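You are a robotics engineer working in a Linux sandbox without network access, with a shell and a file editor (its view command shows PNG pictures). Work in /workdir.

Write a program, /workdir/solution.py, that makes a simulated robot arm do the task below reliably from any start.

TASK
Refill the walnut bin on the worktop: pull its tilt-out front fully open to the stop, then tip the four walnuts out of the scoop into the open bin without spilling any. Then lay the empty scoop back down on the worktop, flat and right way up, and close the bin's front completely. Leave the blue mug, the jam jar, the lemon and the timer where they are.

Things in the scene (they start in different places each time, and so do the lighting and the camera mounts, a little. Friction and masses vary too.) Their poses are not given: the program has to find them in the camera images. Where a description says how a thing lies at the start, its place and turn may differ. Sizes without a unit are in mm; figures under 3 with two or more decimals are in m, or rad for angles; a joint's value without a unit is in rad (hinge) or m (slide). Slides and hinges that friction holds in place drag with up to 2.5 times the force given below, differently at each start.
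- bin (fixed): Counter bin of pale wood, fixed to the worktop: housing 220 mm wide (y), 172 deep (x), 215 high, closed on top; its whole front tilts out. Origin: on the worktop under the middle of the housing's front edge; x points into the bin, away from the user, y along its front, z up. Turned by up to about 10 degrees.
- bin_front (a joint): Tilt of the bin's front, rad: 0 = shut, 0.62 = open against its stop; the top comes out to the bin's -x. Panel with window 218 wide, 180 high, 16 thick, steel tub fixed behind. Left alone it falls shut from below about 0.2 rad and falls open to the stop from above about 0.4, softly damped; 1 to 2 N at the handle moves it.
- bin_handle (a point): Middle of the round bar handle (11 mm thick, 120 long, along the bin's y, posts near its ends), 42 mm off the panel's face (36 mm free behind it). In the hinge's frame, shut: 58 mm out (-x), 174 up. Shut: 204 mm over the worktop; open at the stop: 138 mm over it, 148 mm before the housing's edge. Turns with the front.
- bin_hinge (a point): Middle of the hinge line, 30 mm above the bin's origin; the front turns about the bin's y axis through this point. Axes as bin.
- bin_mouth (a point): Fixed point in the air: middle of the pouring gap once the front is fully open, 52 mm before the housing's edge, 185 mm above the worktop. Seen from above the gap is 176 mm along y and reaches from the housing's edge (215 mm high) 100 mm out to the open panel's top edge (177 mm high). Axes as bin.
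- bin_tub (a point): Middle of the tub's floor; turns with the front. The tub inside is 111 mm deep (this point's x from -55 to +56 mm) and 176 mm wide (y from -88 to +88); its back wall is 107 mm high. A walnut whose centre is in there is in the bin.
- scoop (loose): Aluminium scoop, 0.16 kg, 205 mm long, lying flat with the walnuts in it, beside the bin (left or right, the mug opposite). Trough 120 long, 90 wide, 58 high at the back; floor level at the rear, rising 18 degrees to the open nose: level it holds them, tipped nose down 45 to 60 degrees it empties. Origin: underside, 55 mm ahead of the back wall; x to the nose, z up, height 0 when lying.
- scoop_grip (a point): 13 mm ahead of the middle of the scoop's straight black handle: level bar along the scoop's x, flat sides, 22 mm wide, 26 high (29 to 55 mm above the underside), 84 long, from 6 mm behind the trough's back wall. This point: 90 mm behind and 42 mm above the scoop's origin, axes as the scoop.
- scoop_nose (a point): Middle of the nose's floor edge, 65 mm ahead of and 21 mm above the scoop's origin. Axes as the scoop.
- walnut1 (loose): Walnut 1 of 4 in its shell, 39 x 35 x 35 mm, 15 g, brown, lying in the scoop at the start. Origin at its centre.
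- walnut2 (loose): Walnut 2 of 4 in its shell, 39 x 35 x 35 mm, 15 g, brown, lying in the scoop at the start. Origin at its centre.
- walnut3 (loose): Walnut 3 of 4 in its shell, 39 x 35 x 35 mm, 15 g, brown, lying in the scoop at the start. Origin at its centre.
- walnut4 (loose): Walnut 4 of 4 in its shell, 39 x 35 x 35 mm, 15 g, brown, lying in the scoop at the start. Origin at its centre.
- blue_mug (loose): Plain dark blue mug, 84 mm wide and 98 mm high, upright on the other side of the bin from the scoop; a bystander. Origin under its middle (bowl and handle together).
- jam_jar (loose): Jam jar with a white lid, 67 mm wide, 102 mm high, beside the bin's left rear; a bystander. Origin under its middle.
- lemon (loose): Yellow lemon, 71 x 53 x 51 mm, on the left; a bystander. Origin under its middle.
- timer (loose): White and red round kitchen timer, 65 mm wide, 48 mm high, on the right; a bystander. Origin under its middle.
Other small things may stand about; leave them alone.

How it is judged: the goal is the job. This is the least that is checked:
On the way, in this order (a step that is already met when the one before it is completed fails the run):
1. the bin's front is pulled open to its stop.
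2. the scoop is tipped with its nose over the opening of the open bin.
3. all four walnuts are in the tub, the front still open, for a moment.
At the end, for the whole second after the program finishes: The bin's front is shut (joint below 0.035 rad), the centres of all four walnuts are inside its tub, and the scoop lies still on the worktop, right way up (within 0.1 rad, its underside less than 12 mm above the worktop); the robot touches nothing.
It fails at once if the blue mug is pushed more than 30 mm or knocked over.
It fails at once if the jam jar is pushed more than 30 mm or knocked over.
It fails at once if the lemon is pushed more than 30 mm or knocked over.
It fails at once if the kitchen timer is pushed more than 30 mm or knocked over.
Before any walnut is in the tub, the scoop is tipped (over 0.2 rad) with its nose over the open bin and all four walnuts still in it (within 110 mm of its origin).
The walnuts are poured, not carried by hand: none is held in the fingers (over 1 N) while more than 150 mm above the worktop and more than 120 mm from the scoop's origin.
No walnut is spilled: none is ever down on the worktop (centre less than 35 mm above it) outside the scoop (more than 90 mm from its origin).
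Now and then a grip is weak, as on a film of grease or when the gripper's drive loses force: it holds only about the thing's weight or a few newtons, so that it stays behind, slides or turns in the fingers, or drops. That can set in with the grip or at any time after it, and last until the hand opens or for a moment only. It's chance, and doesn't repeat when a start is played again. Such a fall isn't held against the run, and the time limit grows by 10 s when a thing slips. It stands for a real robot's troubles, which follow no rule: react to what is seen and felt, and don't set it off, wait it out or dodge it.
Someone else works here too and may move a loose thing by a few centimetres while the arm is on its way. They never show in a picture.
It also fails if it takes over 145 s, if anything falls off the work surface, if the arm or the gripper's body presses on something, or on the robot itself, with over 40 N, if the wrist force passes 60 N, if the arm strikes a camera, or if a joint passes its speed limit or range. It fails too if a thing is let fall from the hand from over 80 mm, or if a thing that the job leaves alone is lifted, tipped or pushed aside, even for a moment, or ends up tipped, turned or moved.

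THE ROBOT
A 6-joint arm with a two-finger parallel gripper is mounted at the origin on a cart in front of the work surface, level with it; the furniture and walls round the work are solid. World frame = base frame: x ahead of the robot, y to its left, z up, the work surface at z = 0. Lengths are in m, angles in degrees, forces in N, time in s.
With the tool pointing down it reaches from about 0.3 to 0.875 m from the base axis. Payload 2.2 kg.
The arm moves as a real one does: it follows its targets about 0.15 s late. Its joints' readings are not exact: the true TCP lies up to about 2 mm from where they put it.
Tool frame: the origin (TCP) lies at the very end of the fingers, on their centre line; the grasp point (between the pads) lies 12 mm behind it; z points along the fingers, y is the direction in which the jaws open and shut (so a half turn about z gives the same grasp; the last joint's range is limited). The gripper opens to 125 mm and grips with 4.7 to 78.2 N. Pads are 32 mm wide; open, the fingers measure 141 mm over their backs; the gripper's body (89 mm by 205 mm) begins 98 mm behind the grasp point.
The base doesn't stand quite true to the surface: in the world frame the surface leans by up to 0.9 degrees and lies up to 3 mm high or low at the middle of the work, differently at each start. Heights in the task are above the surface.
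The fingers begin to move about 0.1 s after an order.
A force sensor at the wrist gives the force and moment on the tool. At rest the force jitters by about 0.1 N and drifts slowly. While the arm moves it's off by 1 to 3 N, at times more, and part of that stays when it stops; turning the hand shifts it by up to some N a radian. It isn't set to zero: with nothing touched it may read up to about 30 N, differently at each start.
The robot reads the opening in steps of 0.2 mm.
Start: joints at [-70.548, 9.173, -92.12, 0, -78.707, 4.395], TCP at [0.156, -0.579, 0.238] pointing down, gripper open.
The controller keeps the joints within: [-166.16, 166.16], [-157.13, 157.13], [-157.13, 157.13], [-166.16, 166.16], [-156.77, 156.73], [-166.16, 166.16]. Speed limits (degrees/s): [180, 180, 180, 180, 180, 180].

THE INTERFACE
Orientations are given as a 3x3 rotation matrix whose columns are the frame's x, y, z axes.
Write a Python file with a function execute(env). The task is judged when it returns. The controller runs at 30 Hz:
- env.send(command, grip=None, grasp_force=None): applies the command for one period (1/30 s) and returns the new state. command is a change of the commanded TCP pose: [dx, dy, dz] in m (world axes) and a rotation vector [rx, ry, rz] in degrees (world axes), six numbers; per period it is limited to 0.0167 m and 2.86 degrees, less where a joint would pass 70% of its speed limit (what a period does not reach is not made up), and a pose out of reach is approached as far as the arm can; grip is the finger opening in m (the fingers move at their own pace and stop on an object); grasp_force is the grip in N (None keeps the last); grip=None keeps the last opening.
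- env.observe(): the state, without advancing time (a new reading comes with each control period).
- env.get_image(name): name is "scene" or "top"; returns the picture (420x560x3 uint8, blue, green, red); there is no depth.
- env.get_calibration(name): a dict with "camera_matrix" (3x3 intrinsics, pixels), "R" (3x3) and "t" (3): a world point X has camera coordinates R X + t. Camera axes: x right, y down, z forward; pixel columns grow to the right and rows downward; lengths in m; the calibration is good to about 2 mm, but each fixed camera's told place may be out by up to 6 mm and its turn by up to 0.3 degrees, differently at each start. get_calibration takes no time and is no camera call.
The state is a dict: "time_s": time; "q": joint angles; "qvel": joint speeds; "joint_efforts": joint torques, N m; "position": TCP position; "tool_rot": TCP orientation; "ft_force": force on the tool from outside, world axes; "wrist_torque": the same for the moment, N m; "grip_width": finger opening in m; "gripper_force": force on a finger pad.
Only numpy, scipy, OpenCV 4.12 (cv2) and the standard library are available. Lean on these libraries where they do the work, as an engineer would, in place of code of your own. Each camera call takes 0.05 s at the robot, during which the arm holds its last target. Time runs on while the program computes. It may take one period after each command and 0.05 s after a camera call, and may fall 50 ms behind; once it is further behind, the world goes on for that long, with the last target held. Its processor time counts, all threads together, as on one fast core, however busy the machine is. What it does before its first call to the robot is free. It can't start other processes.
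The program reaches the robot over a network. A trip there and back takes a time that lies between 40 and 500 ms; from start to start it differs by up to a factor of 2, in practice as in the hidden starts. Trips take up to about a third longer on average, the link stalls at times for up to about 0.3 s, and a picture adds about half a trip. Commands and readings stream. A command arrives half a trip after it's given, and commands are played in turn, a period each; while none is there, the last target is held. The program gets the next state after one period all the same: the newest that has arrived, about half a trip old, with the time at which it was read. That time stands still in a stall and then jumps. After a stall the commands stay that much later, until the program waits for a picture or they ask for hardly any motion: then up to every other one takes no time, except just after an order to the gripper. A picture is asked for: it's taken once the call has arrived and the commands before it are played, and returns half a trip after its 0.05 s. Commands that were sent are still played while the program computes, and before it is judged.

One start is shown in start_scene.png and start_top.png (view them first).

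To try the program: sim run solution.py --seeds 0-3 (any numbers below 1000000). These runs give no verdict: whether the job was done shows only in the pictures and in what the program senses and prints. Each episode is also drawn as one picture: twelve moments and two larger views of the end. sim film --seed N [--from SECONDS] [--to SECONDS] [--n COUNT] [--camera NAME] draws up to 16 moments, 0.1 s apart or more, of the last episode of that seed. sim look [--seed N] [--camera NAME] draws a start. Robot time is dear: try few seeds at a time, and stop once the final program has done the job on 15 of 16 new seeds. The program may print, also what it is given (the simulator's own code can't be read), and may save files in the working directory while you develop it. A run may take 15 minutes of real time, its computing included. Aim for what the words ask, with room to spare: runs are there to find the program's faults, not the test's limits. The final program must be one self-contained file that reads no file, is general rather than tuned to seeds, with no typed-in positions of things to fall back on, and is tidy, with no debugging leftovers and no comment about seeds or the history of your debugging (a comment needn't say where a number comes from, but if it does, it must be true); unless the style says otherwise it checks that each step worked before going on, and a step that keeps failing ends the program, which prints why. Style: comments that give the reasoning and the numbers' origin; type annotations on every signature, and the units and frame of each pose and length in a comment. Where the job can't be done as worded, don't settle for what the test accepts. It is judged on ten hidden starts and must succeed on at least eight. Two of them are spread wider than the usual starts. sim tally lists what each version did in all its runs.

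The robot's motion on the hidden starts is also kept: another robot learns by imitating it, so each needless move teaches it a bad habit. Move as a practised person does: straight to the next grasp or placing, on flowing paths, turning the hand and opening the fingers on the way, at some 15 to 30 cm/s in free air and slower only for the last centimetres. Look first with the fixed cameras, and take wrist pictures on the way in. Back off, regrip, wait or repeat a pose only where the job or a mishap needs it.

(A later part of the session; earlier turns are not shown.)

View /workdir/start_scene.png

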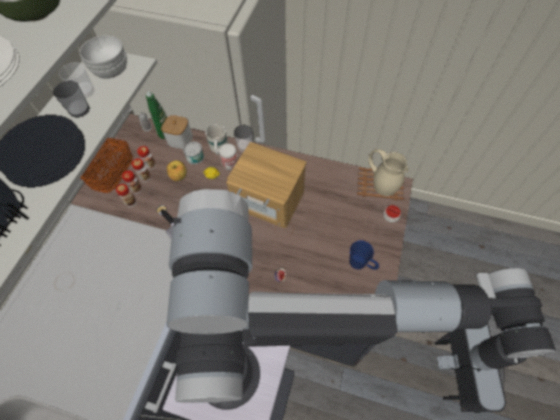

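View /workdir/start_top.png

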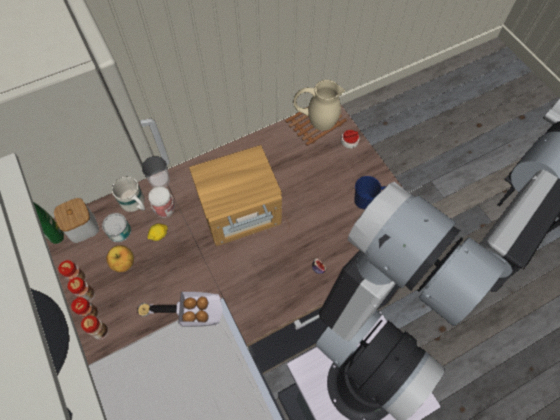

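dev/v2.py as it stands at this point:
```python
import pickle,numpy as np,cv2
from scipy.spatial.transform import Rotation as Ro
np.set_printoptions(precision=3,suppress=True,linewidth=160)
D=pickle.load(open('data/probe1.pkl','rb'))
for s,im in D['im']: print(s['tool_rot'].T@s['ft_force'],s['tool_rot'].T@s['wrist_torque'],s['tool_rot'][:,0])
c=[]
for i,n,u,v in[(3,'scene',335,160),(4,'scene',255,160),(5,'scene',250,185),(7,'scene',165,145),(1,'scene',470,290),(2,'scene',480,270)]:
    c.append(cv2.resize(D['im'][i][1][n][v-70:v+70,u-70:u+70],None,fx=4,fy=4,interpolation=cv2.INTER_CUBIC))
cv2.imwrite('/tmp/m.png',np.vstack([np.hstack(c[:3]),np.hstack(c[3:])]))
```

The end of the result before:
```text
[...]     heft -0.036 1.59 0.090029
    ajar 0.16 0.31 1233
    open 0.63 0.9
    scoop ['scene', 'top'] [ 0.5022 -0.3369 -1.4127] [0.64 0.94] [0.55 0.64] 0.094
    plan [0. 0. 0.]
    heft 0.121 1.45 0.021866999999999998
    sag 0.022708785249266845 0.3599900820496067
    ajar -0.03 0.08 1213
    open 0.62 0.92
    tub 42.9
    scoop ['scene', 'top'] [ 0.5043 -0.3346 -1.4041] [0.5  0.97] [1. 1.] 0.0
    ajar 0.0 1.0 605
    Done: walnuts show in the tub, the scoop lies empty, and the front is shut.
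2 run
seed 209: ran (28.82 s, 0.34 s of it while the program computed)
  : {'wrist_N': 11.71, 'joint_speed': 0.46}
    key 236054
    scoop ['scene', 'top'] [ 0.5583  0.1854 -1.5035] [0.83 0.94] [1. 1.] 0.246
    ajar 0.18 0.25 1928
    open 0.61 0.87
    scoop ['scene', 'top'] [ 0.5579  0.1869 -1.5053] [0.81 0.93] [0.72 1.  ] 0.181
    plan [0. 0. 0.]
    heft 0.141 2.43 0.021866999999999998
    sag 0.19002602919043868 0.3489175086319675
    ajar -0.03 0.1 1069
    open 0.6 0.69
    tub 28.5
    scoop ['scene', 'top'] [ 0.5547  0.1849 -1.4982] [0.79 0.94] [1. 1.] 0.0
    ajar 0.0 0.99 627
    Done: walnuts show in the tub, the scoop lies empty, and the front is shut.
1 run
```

```bash
cd /workdir && cat dev/part[123].py | grep -v '#DBG' > solution.py && python3 -m pyflakes solution.py; awk 'length>100' solution.py; sim run solution.py --seeds 300-305 | sed 's/peaks (.*limit)//'
```

```text
seed 300: ran (29.0 s, 0.38 s of it while the program computed)
  : {'wrist_N': 11.31, 'joint_speed': 0.44}
  printed:
    Done: walnuts show in the tub, the scoop lies empty, and the front is shut.
seed 301: ran (31.82 s, 0.36 s of it while the program computed)
  : {'wrist_N': 10.85, 'joint_speed': 0.38}
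  printed:
    Done: walnuts show in the tub, the scoop lies empty, and the front is shut.
seed 302: ran (28.32 s, 0.5 s of it while the program computed)
  : {'wrist_N': 7.79, 'joint_speed': 0.51}
  printed:
    Done: walnuts show in the tub, the scoop lies empty, and the front is shut.
seed 303: ran (28.02 s, 0.39 s of it while the program computed)
  : {'wrist_N': 6.68, 'joint_speed': 0.51}
  printed:
    Done: walnuts show in the tub, the scoop lies empty, and the front is shut.
seed 304: ran (29.67 s, 0.47 s of it while the program computed)
  : {'wrist_N': 8.67, 'joint_speed': 0.37}
  printed:
    Done: walnuts show in the tub, the scoop lies empty, and the front is shut.
seed 305: ran (27.47 s, 0.41 s of it while the program computed)
  : {'wrist_N': 8.98, 'joint_speed': 0.47}
  printed:
    Done: walnuts show in the tub, the scoop lies empty, and the front is shut.
seed 300 drawn, picture: /workdir/pics/film_78_300.png
seed 301 drawn, picture: /workdir/pics/film_78_301.png
seed 302 drawn, picture: /workdir/pics/film_78_302.png
seed 303 drawn, picture: /workdir/pics/film_78_303.png
seed 304 drawn, picture: /workdir/pics/film_78_304.png
seed 305 drawn, picture: /workdir/pics/film_78_305.png
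6 run
```

```bash
cd /workdir && cat > dev/ends.py <<'E'
import sys,glob,cv2,numpy as np,os
o=[]
for s in sys.argv[1:]:
    I=cv2.imread(max(glob.glob(f'pics/film_*_{s}.png'),key=os.path.getmtime))
    a=np.hstack([I[745:1105,50:500],I[745:1105,650:1100]]+[cv2.resize(I[y+40:y+190,x+70:x+230],(384,360),interpolation=cv2.INTER_CUBIC) for x,y in((0,450),(300,450))])
    cv2.putText(a,s,(5,25),0,.9,(0,255,255),2);o.append(a)
cv2.imwrite('/tmp/m.png',np.vstack(o))
E
python3 dev/ends.py 300 301 302 303 304 305
```

View /tmp/m.png

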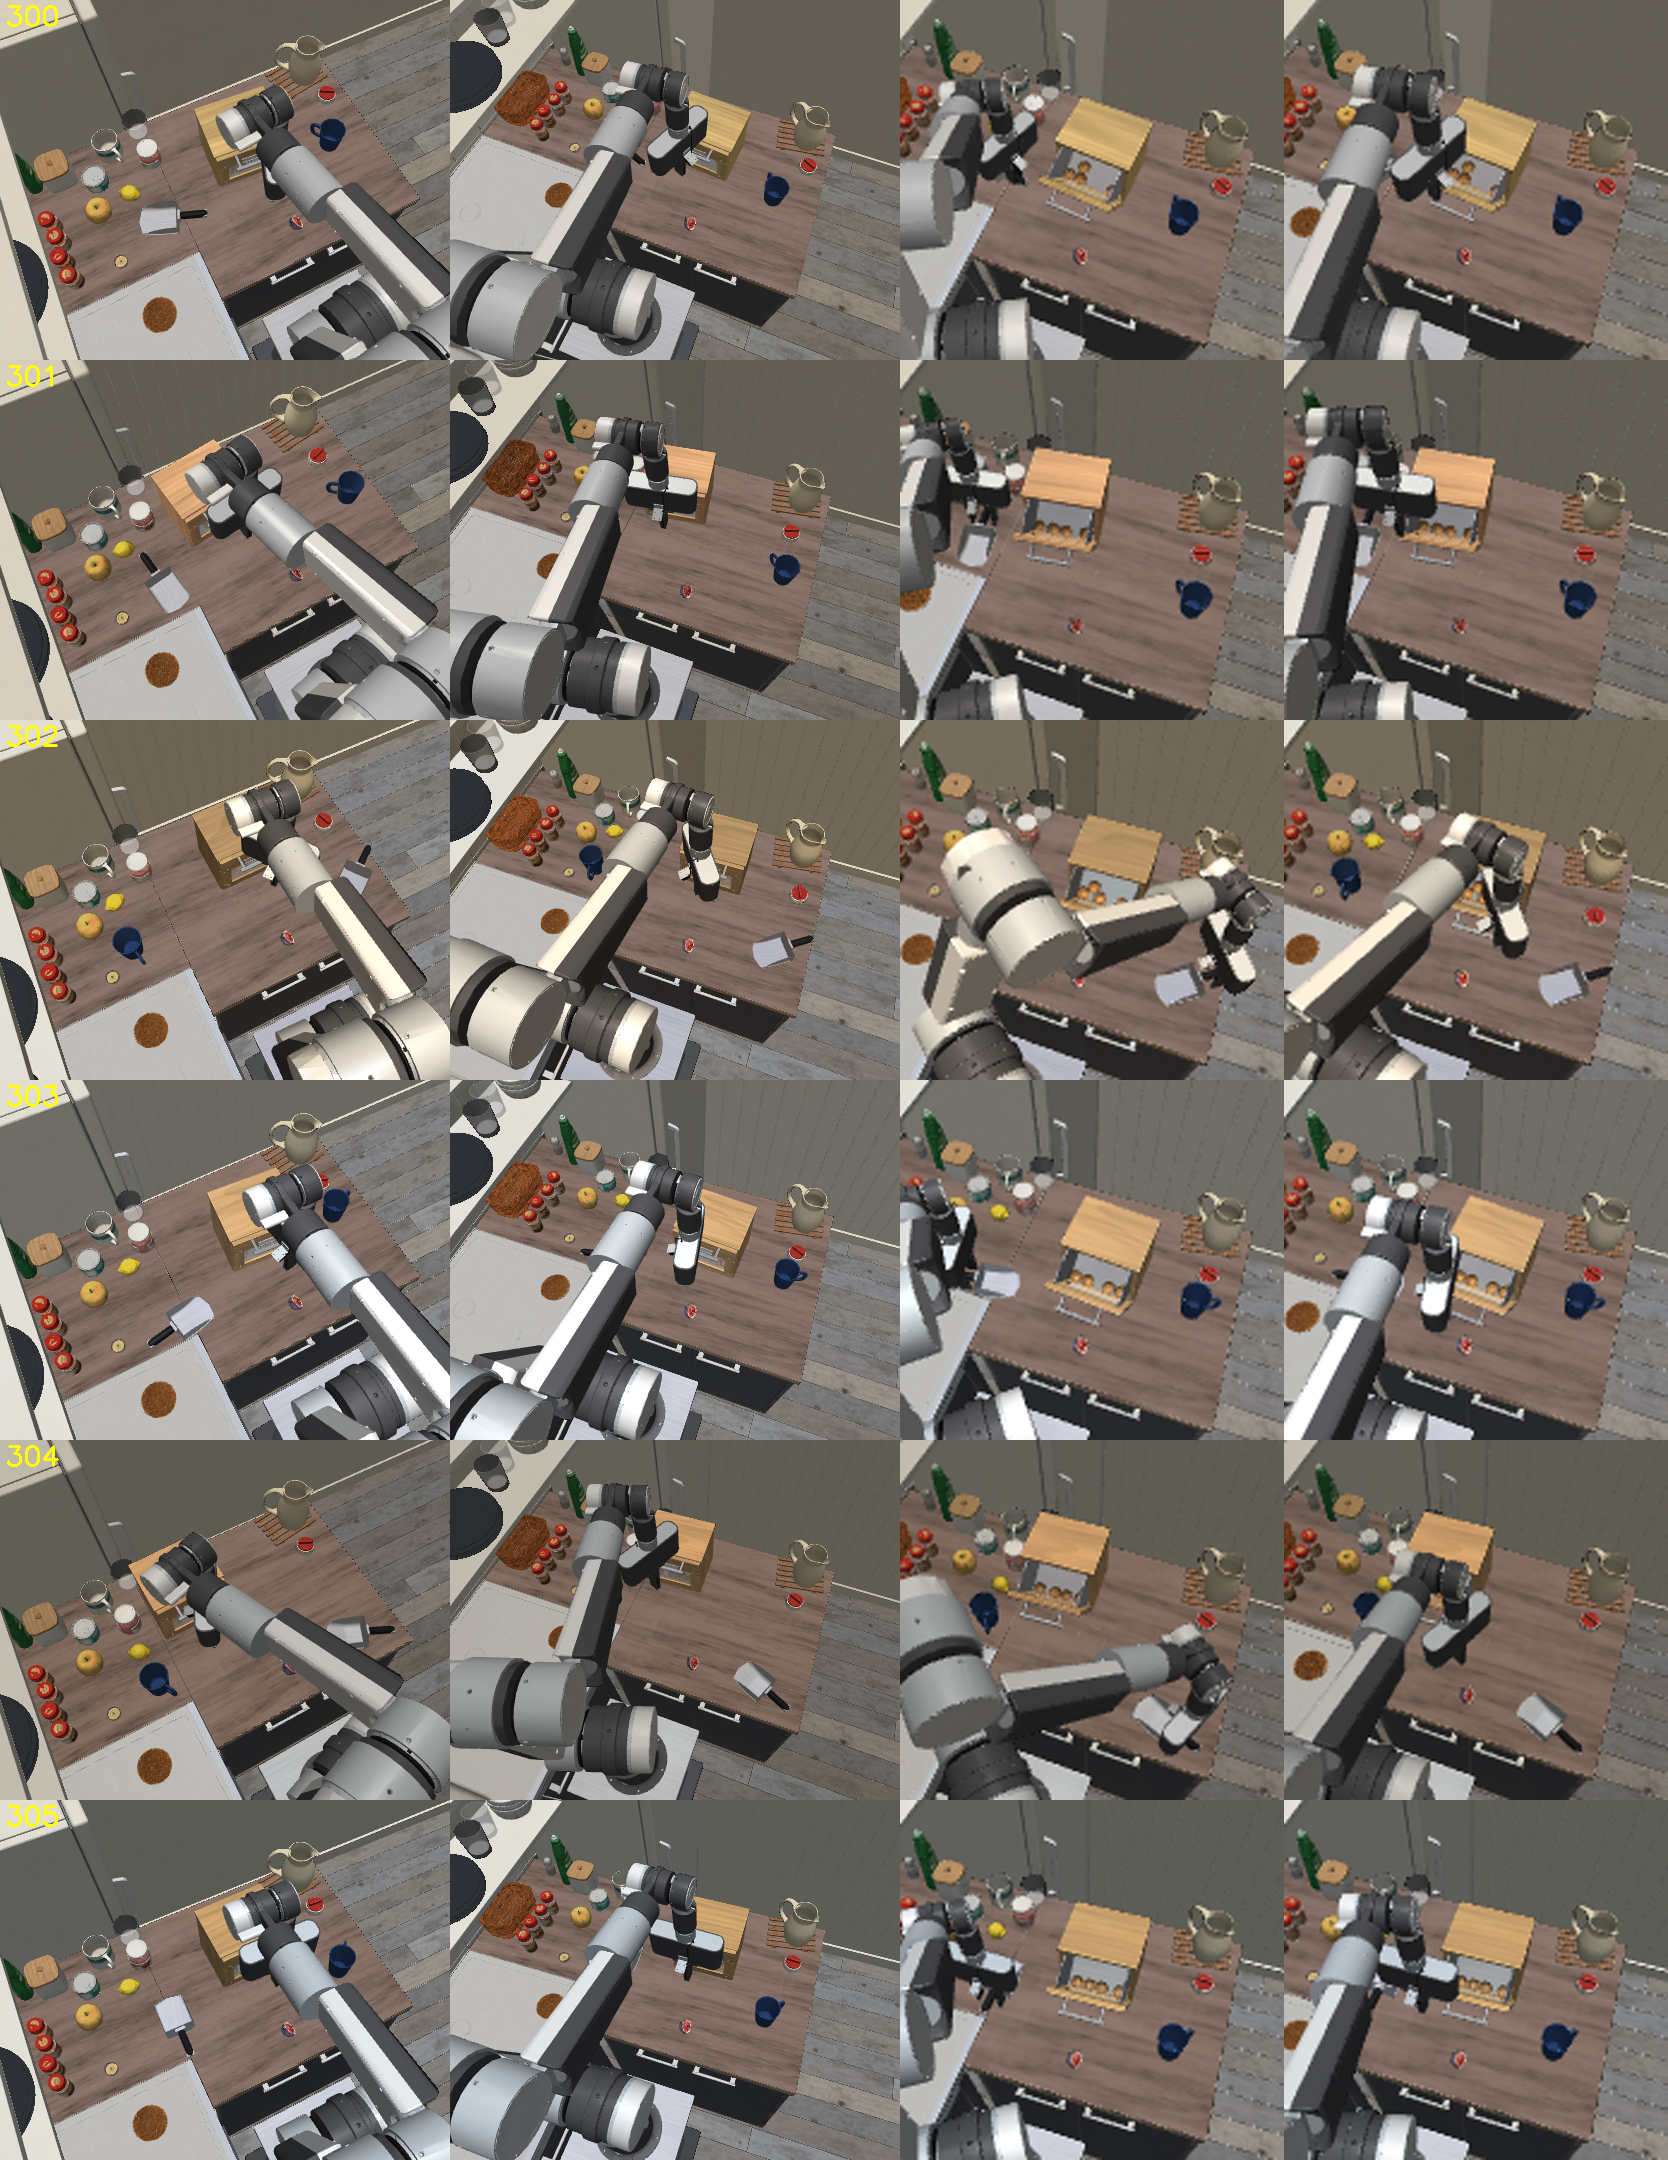

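```bash
cd /workdir && sim run solution.py --seeds 306-310 | sed 's/peaks (.*limit)//' | grep -v drawn; python3 dev/ends.py 306 307 308 309 310
```

View /tmp/m.png

```text
seed 306: ran (28.82 s, 0.34 s of it while the program computed)
  : {'wrist_N': 9.0, 'joint_speed': 0.47}
  printed:
    Done: walnuts show in the tub, the scoop lies empty, and the front is shut.
seed 307: ran (28.61 s, 0.39 s of it while the program computed)
  : {'wrist_N': 18.48, 'joint_speed': 0.4}
  printed:
    Done: walnuts show in the tub, the scoop lies empty, and the front is shut.
seed 308: ran (30.78 s, 0.55 s of it while the program computed)
  : {'wrist_N': 16.29, 'joint_speed': 0.46}
  printed:
    Done: walnuts show in the tub, the scoop lies empty, and the front is shut.
seed 309: ran (26.92 s, 0.38 s of it while the program computed)
  : {'wrist_N': 16.66, 'joint_speed': 0.48}
  printed:
    Done: walnuts show in the tub, the scoop lies empty, and the front is shut.
seed 310: ran (29.26 s, 0.41 s of it while the program computed)
  : {'wrist_N': 12.71, 'joint_speed': 0.39}
  printed:
    Done: walnuts show in the tub, the scoop lies empty, and the front is shut.
5 run
```

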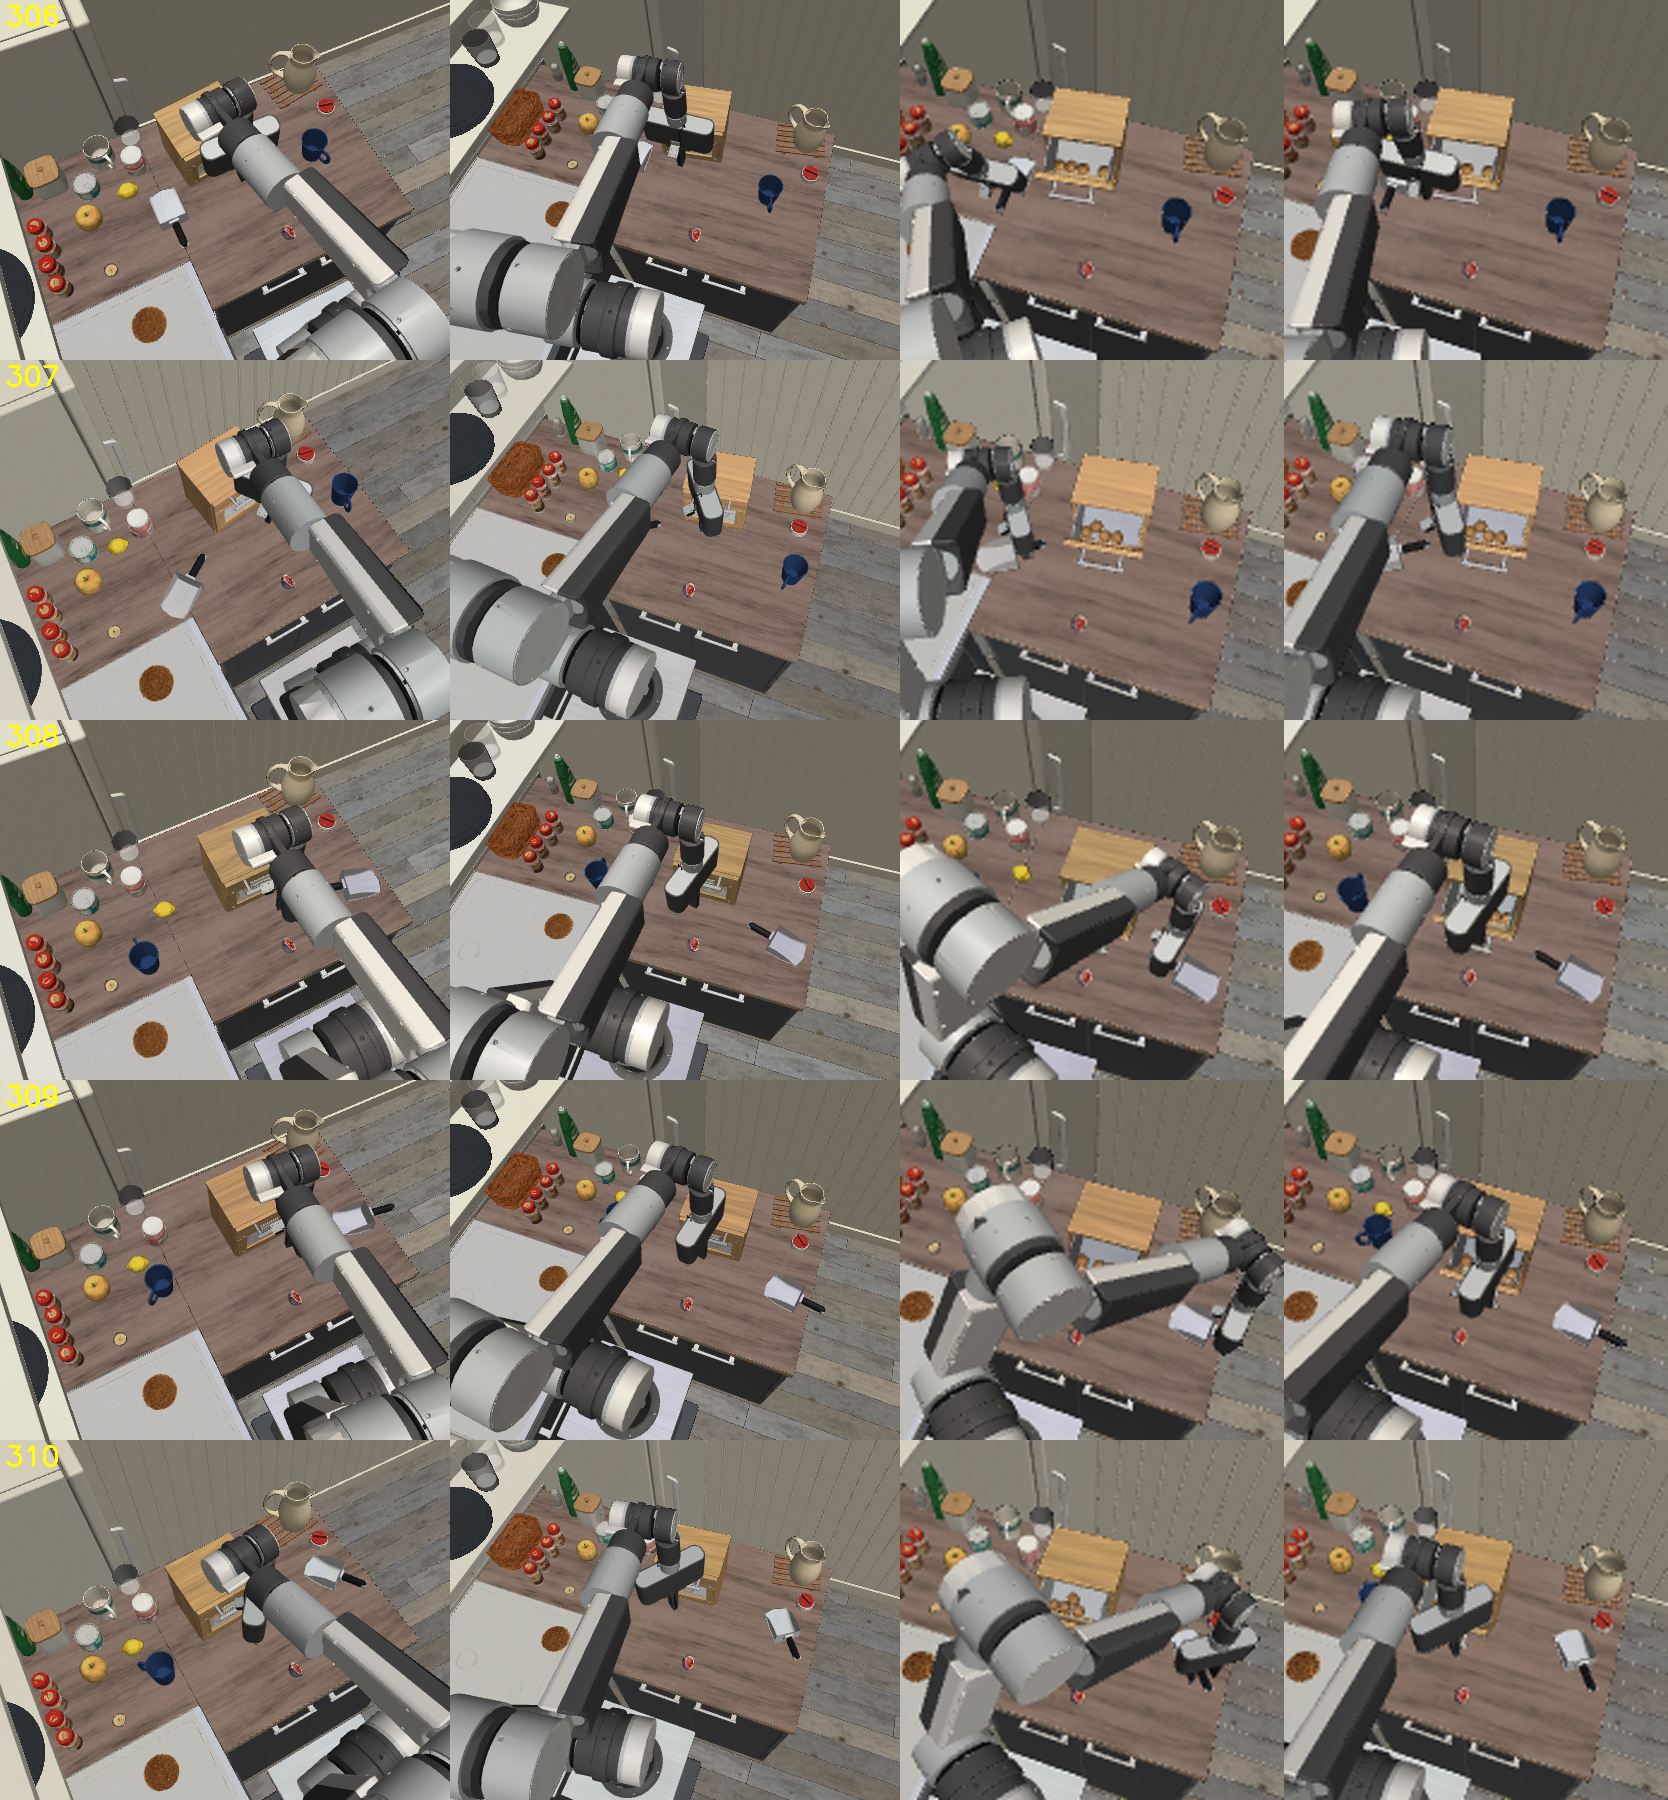

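```bash
cd /workdir && sim run solution.py --seeds 311-315 | sed 's/peaks (.*limit)//' | grep -v drawn; python3 dev/ends.py 311 312 313 314 315
```

View /tmp/m.png

```text
seed 311: ran (27.08 s, 0.3 s of it while the program computed)
  : {'wrist_N': 8.87, 'joint_speed': 0.52}
  printed:
    Done: walnuts show in the tub, the scoop lies empty, and the front is shut.
seed 312: ran (29.62 s, 0.37 s of it while the program computed)
  : {'wrist_N': 17.1, 'joint_speed': 0.46}
  printed:
    Done: walnuts show in the tub, the scoop lies empty, and the front is shut.
seed 313: ran (37.51 s, 1.5 s of it while the program computed)
  : {'wrist_N': 8.4, 'joint_speed': 0.52}
  printed:
    Done: walnuts show in the tub, the scoop lies empty, and the front is shut.
seed 314: ran (30.82 s, 0.53 s of it while the program computed)
  : {'wrist_N': 12.69, 'joint_speed': 0.56}
  printed:
    Done: walnuts show in the tub, the scoop lies empty, and the front is shut.
seed 315: ran (31.07 s, 0.34 s of it while the program computed)
  : {'wrist_N': 10.02, 'joint_speed': 0.5}
  printed:
    Gripping afresh, since the scoop did not come up firmly.
    Done: walnuts show in the tub, the scoop lies empty, and the front is shut.
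5 run
```

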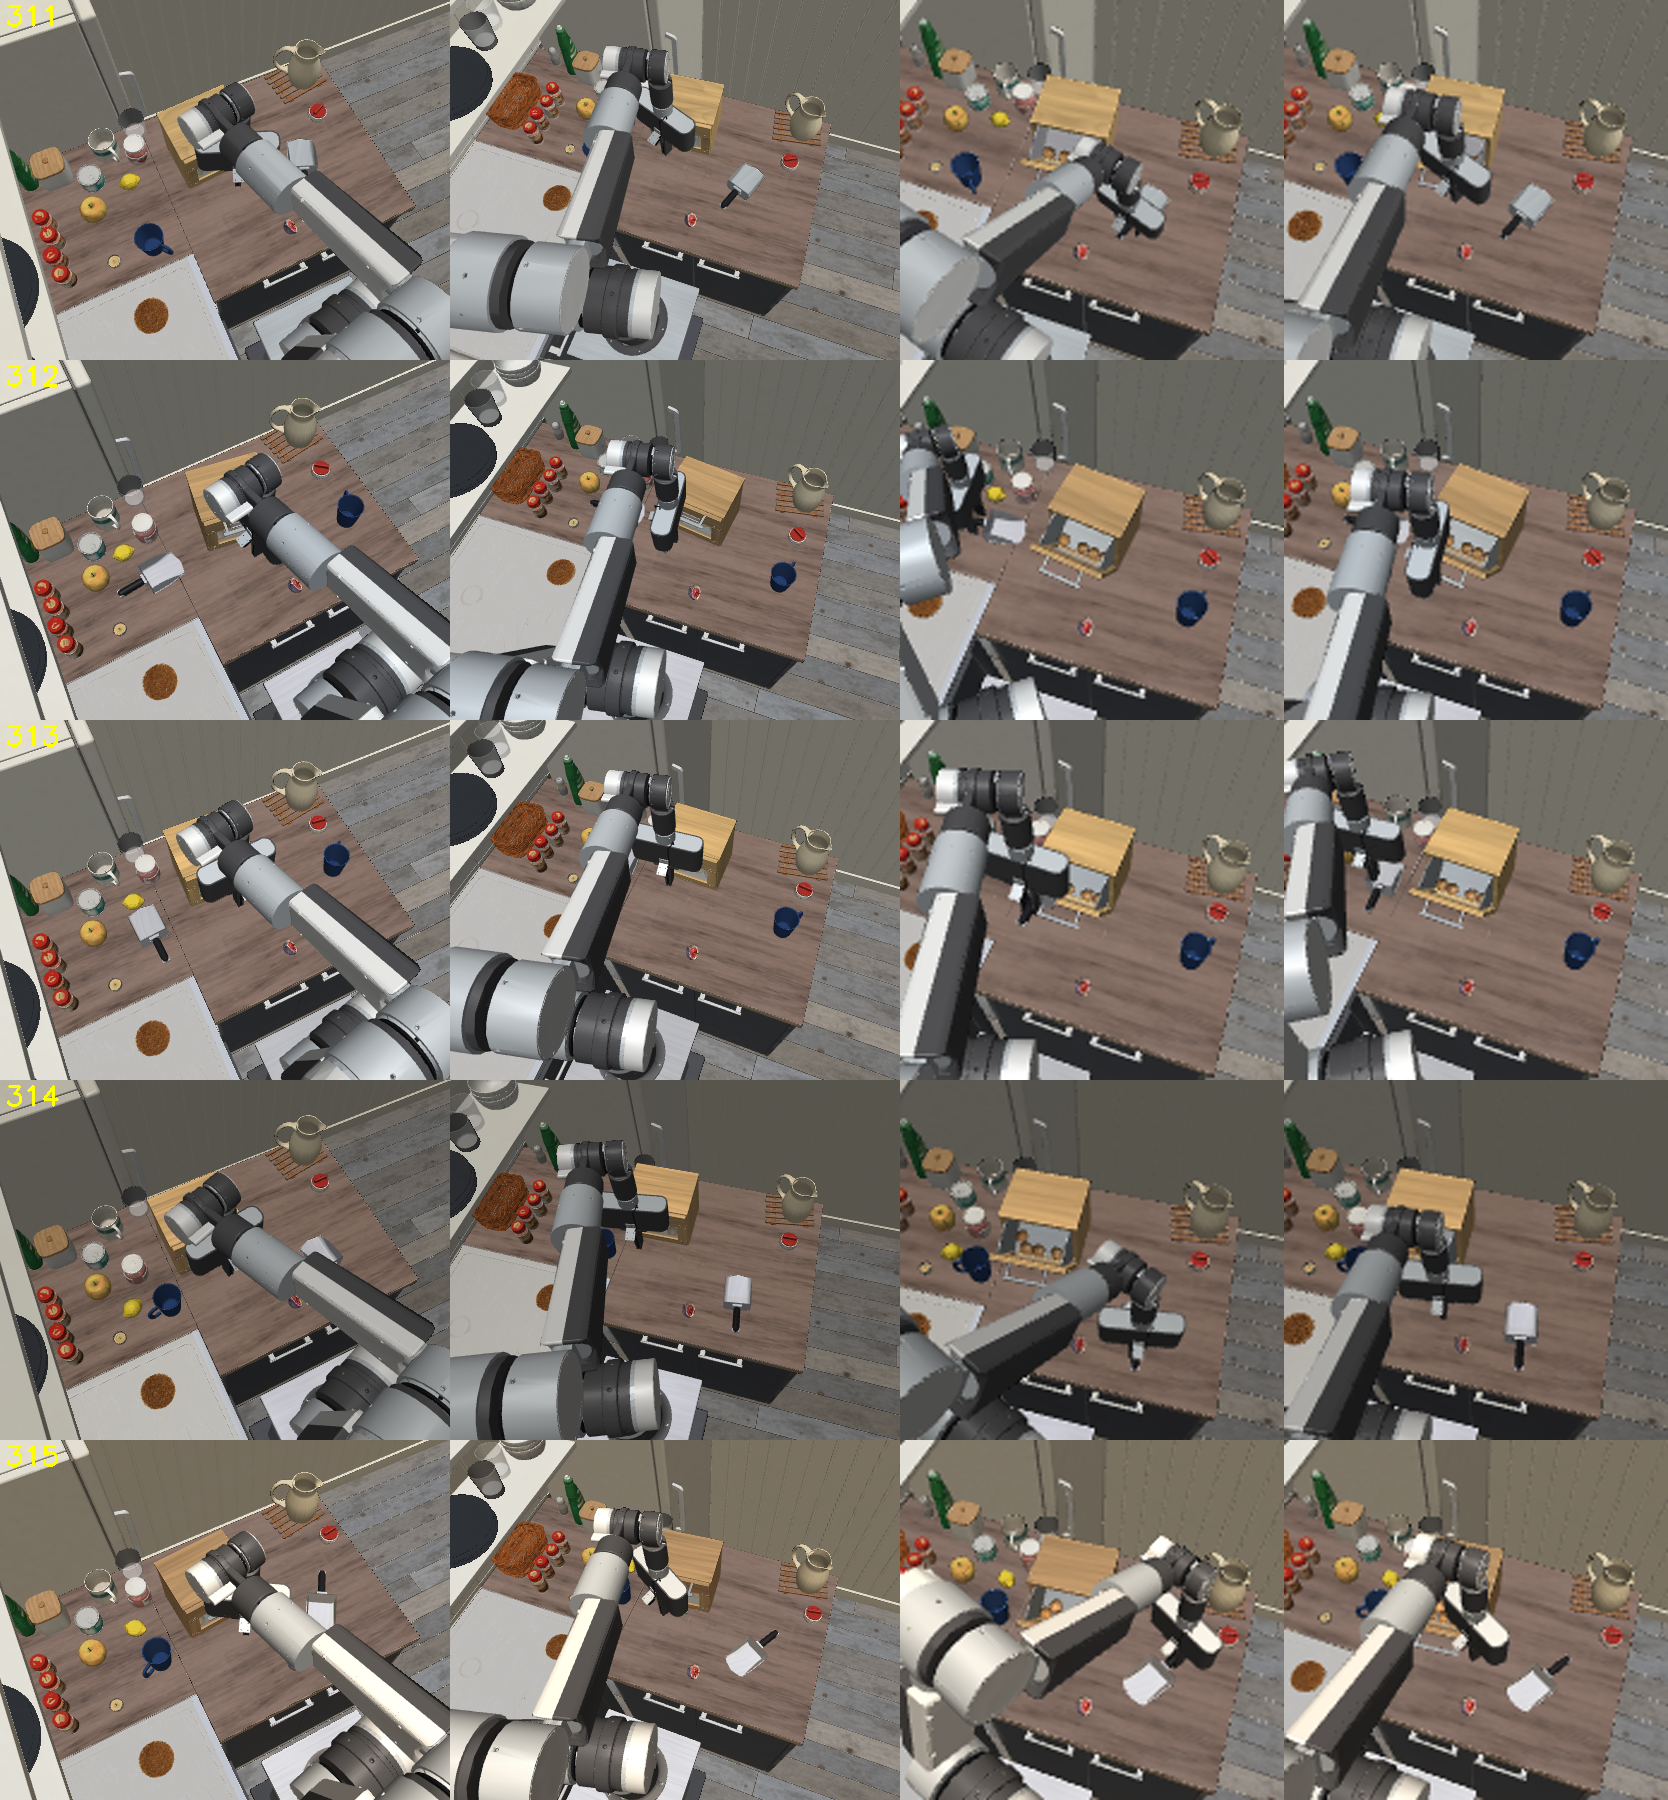

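```bash
cd /workdir && sim film --seed 313 --camera top --n 4 | tee /tmp/f1; sim film --seed 315 --from 10 --to 16 --n 12 | tee /tmp/f2; sim tally | tail -12; ls -t pics | head -3
```

```text
picture: /workdir/pics/part_2_313.png
picture: /workdir/pics/part_3_315.png
version 6, dev/try.py: 6 runs, on seeds 3,6-7,11,103,120; peak wrist force 17 N, highest fall 140 mm, largest shift of a thing to be left alone 0 mm
version 7, dev/try.py: 10 runs, on seeds 12-20,103; peak wrist force 13 N, highest fall 136 mm, largest shift of a thing to be left alone 0 mm
version 8, dev/try.py: 1 runs, on seeds 1; peak wrist force 11 N, highest fall 0 mm, largest shift of a thing to be left alone 0 mm
version 9, dev/try.py: 1 runs, on seeds 2; peak wrist force 10 N, highest fall 139 mm, largest shift of a thing to be left alone 0 mm
version 10, dev/try.py: 1 runs, on seeds 9; peak wrist force 9 N, highest fall 130 mm, largest shift of a thing to be left alone 0 mm
version 11, dev/try.py: 1 runs, on seeds 1; peak wrist force 11 N, highest fall 127 mm, largest shift of a thing to be left alone 0 mm
version 12, dev/try.py: 6 runs, on seeds 18,145,166,169-170,183; peak wrist force 62 N, highest fall 134 mm, largest shift of a thing to be left alone 0 mm
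version 13, dev/try.py: 5 runs, on seeds 135,149,167,169,183; peak wrist force 14 N, highest fall 142 mm, largest shift of a thing to be left alone 0 mm
version 14, solution.py: 10 runs, on seeds 200-209; peak wrist force 21 N, highest fall 132 mm, largest shift of a thing to be left alone 0 mm
version 15, dev/try.py: 3 runs, on seeds 204-205,209; peak wrist force 62 N, highest fall 126 mm, largest shift of a thing to be left alone 0 mm
version 16, dev/try.py: 3 runs, on seeds 204-205,209; peak wrist force 12 N, highest fall 118 mm, largest shift of a thing to be left alone 0 mm
version 17, solution.py as it stands: 16 runs, on seeds 300-315; peak wrist force 18 N, highest fall 143 mm, largest shift of a thing to be left alone 0 mm
part_3_315.png
part_2_313.png
film_88_315.png
```

View /workdir/pics/part_2_313.png

View /workdir/pics/part_3_315.png

```bash
cd /workdir && sim tally | head -9; sim --help 2>&1 | head -30
```

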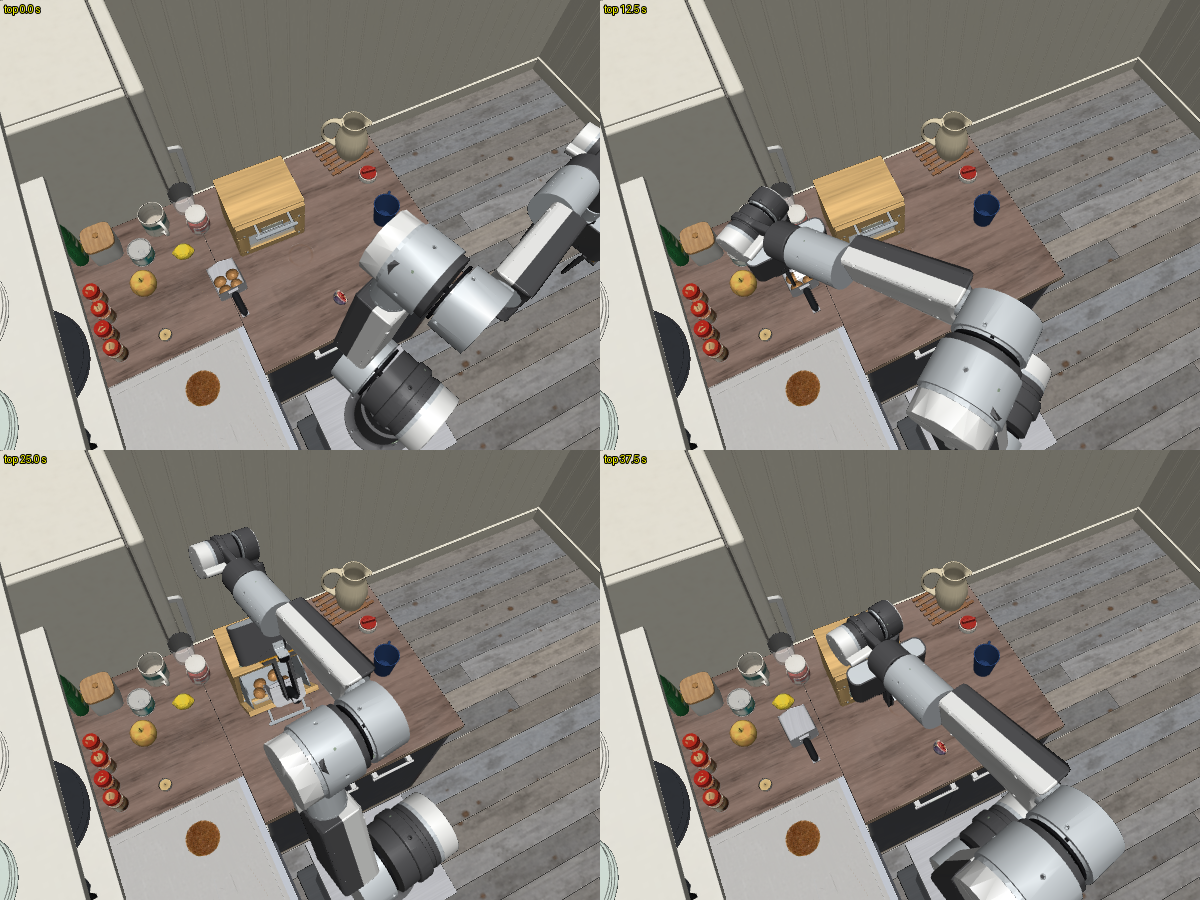

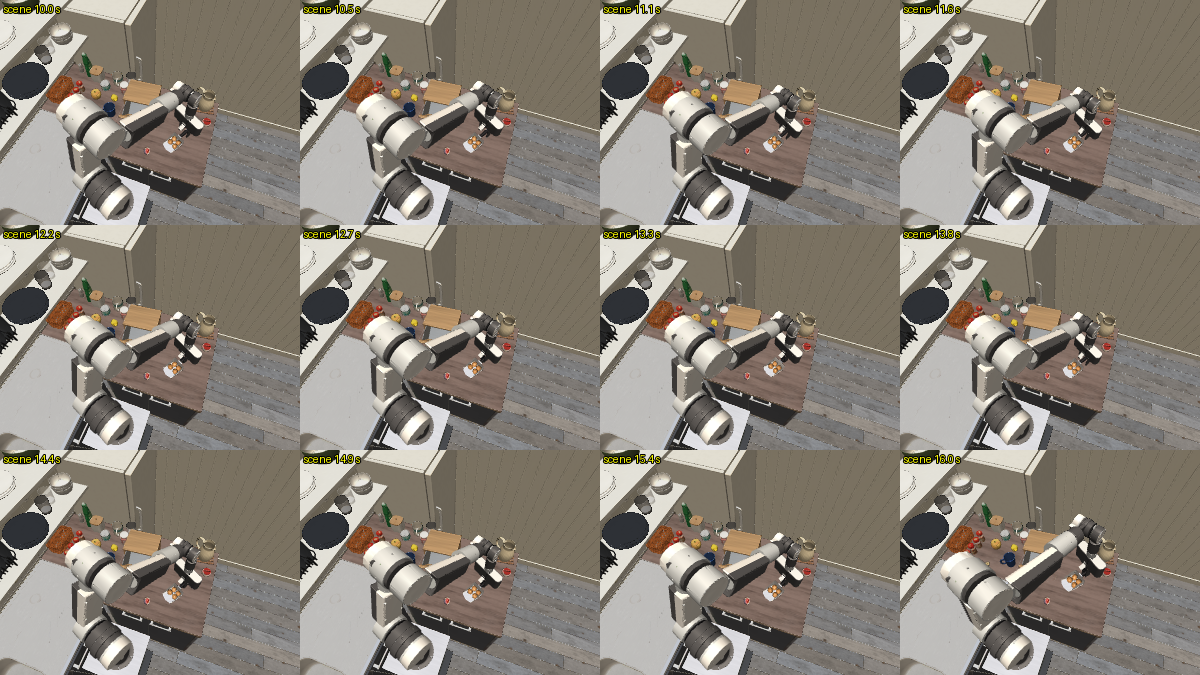

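```text
versions 1-5: 25 runs
version 6, dev/try.py: 6 runs, on seeds 3,6-7,11,103,120; peak wrist force 17 N, highest fall 140 mm, largest shift of a thing to be left alone 0 mm
version 7, dev/try.py: 10 runs, on seeds 12-20,103; peak wrist force 13 N, highest fall 136 mm, largest shift of a thing to be left alone 0 mm
version 8, dev/try.py: 1 runs, on seeds 1; peak wrist force 11 N, highest fall 0 mm, largest shift of a thing to be left alone 0 mm
version 9, dev/try.py: 1 runs, on seeds 2; peak wrist force 10 N, highest fall 139 mm, largest shift of a thing to be left alone 0 mm
version 10, dev/try.py: 1 runs, on seeds 9; peak wrist force 9 N, highest fall 130 mm, largest shift of a thing to be left alone 0 mm
version 11, dev/try.py: 1 runs, on seeds 1; peak wrist force 11 N, highest fall 127 mm, largest shift of a thing to be left alone 0 mm
version 12, dev/try.py: 6 runs, on seeds 18,145,166,169-170,183; peak wrist force 62 N, highest fall 134 mm, largest shift of a thing to be left alone 0 mm
version 13, dev/try.py: 5 runs, on seeds 135,149,167,169,183; peak wrist force 14 N, highest fall 142 mm, largest shift of a thing to be left alone 0 mm
usage: sim [-h] {run,look,film,tally} ...

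positional arguments:
  {run,look,film,tally}

options:
  -h, --help            show this help message and exit
```

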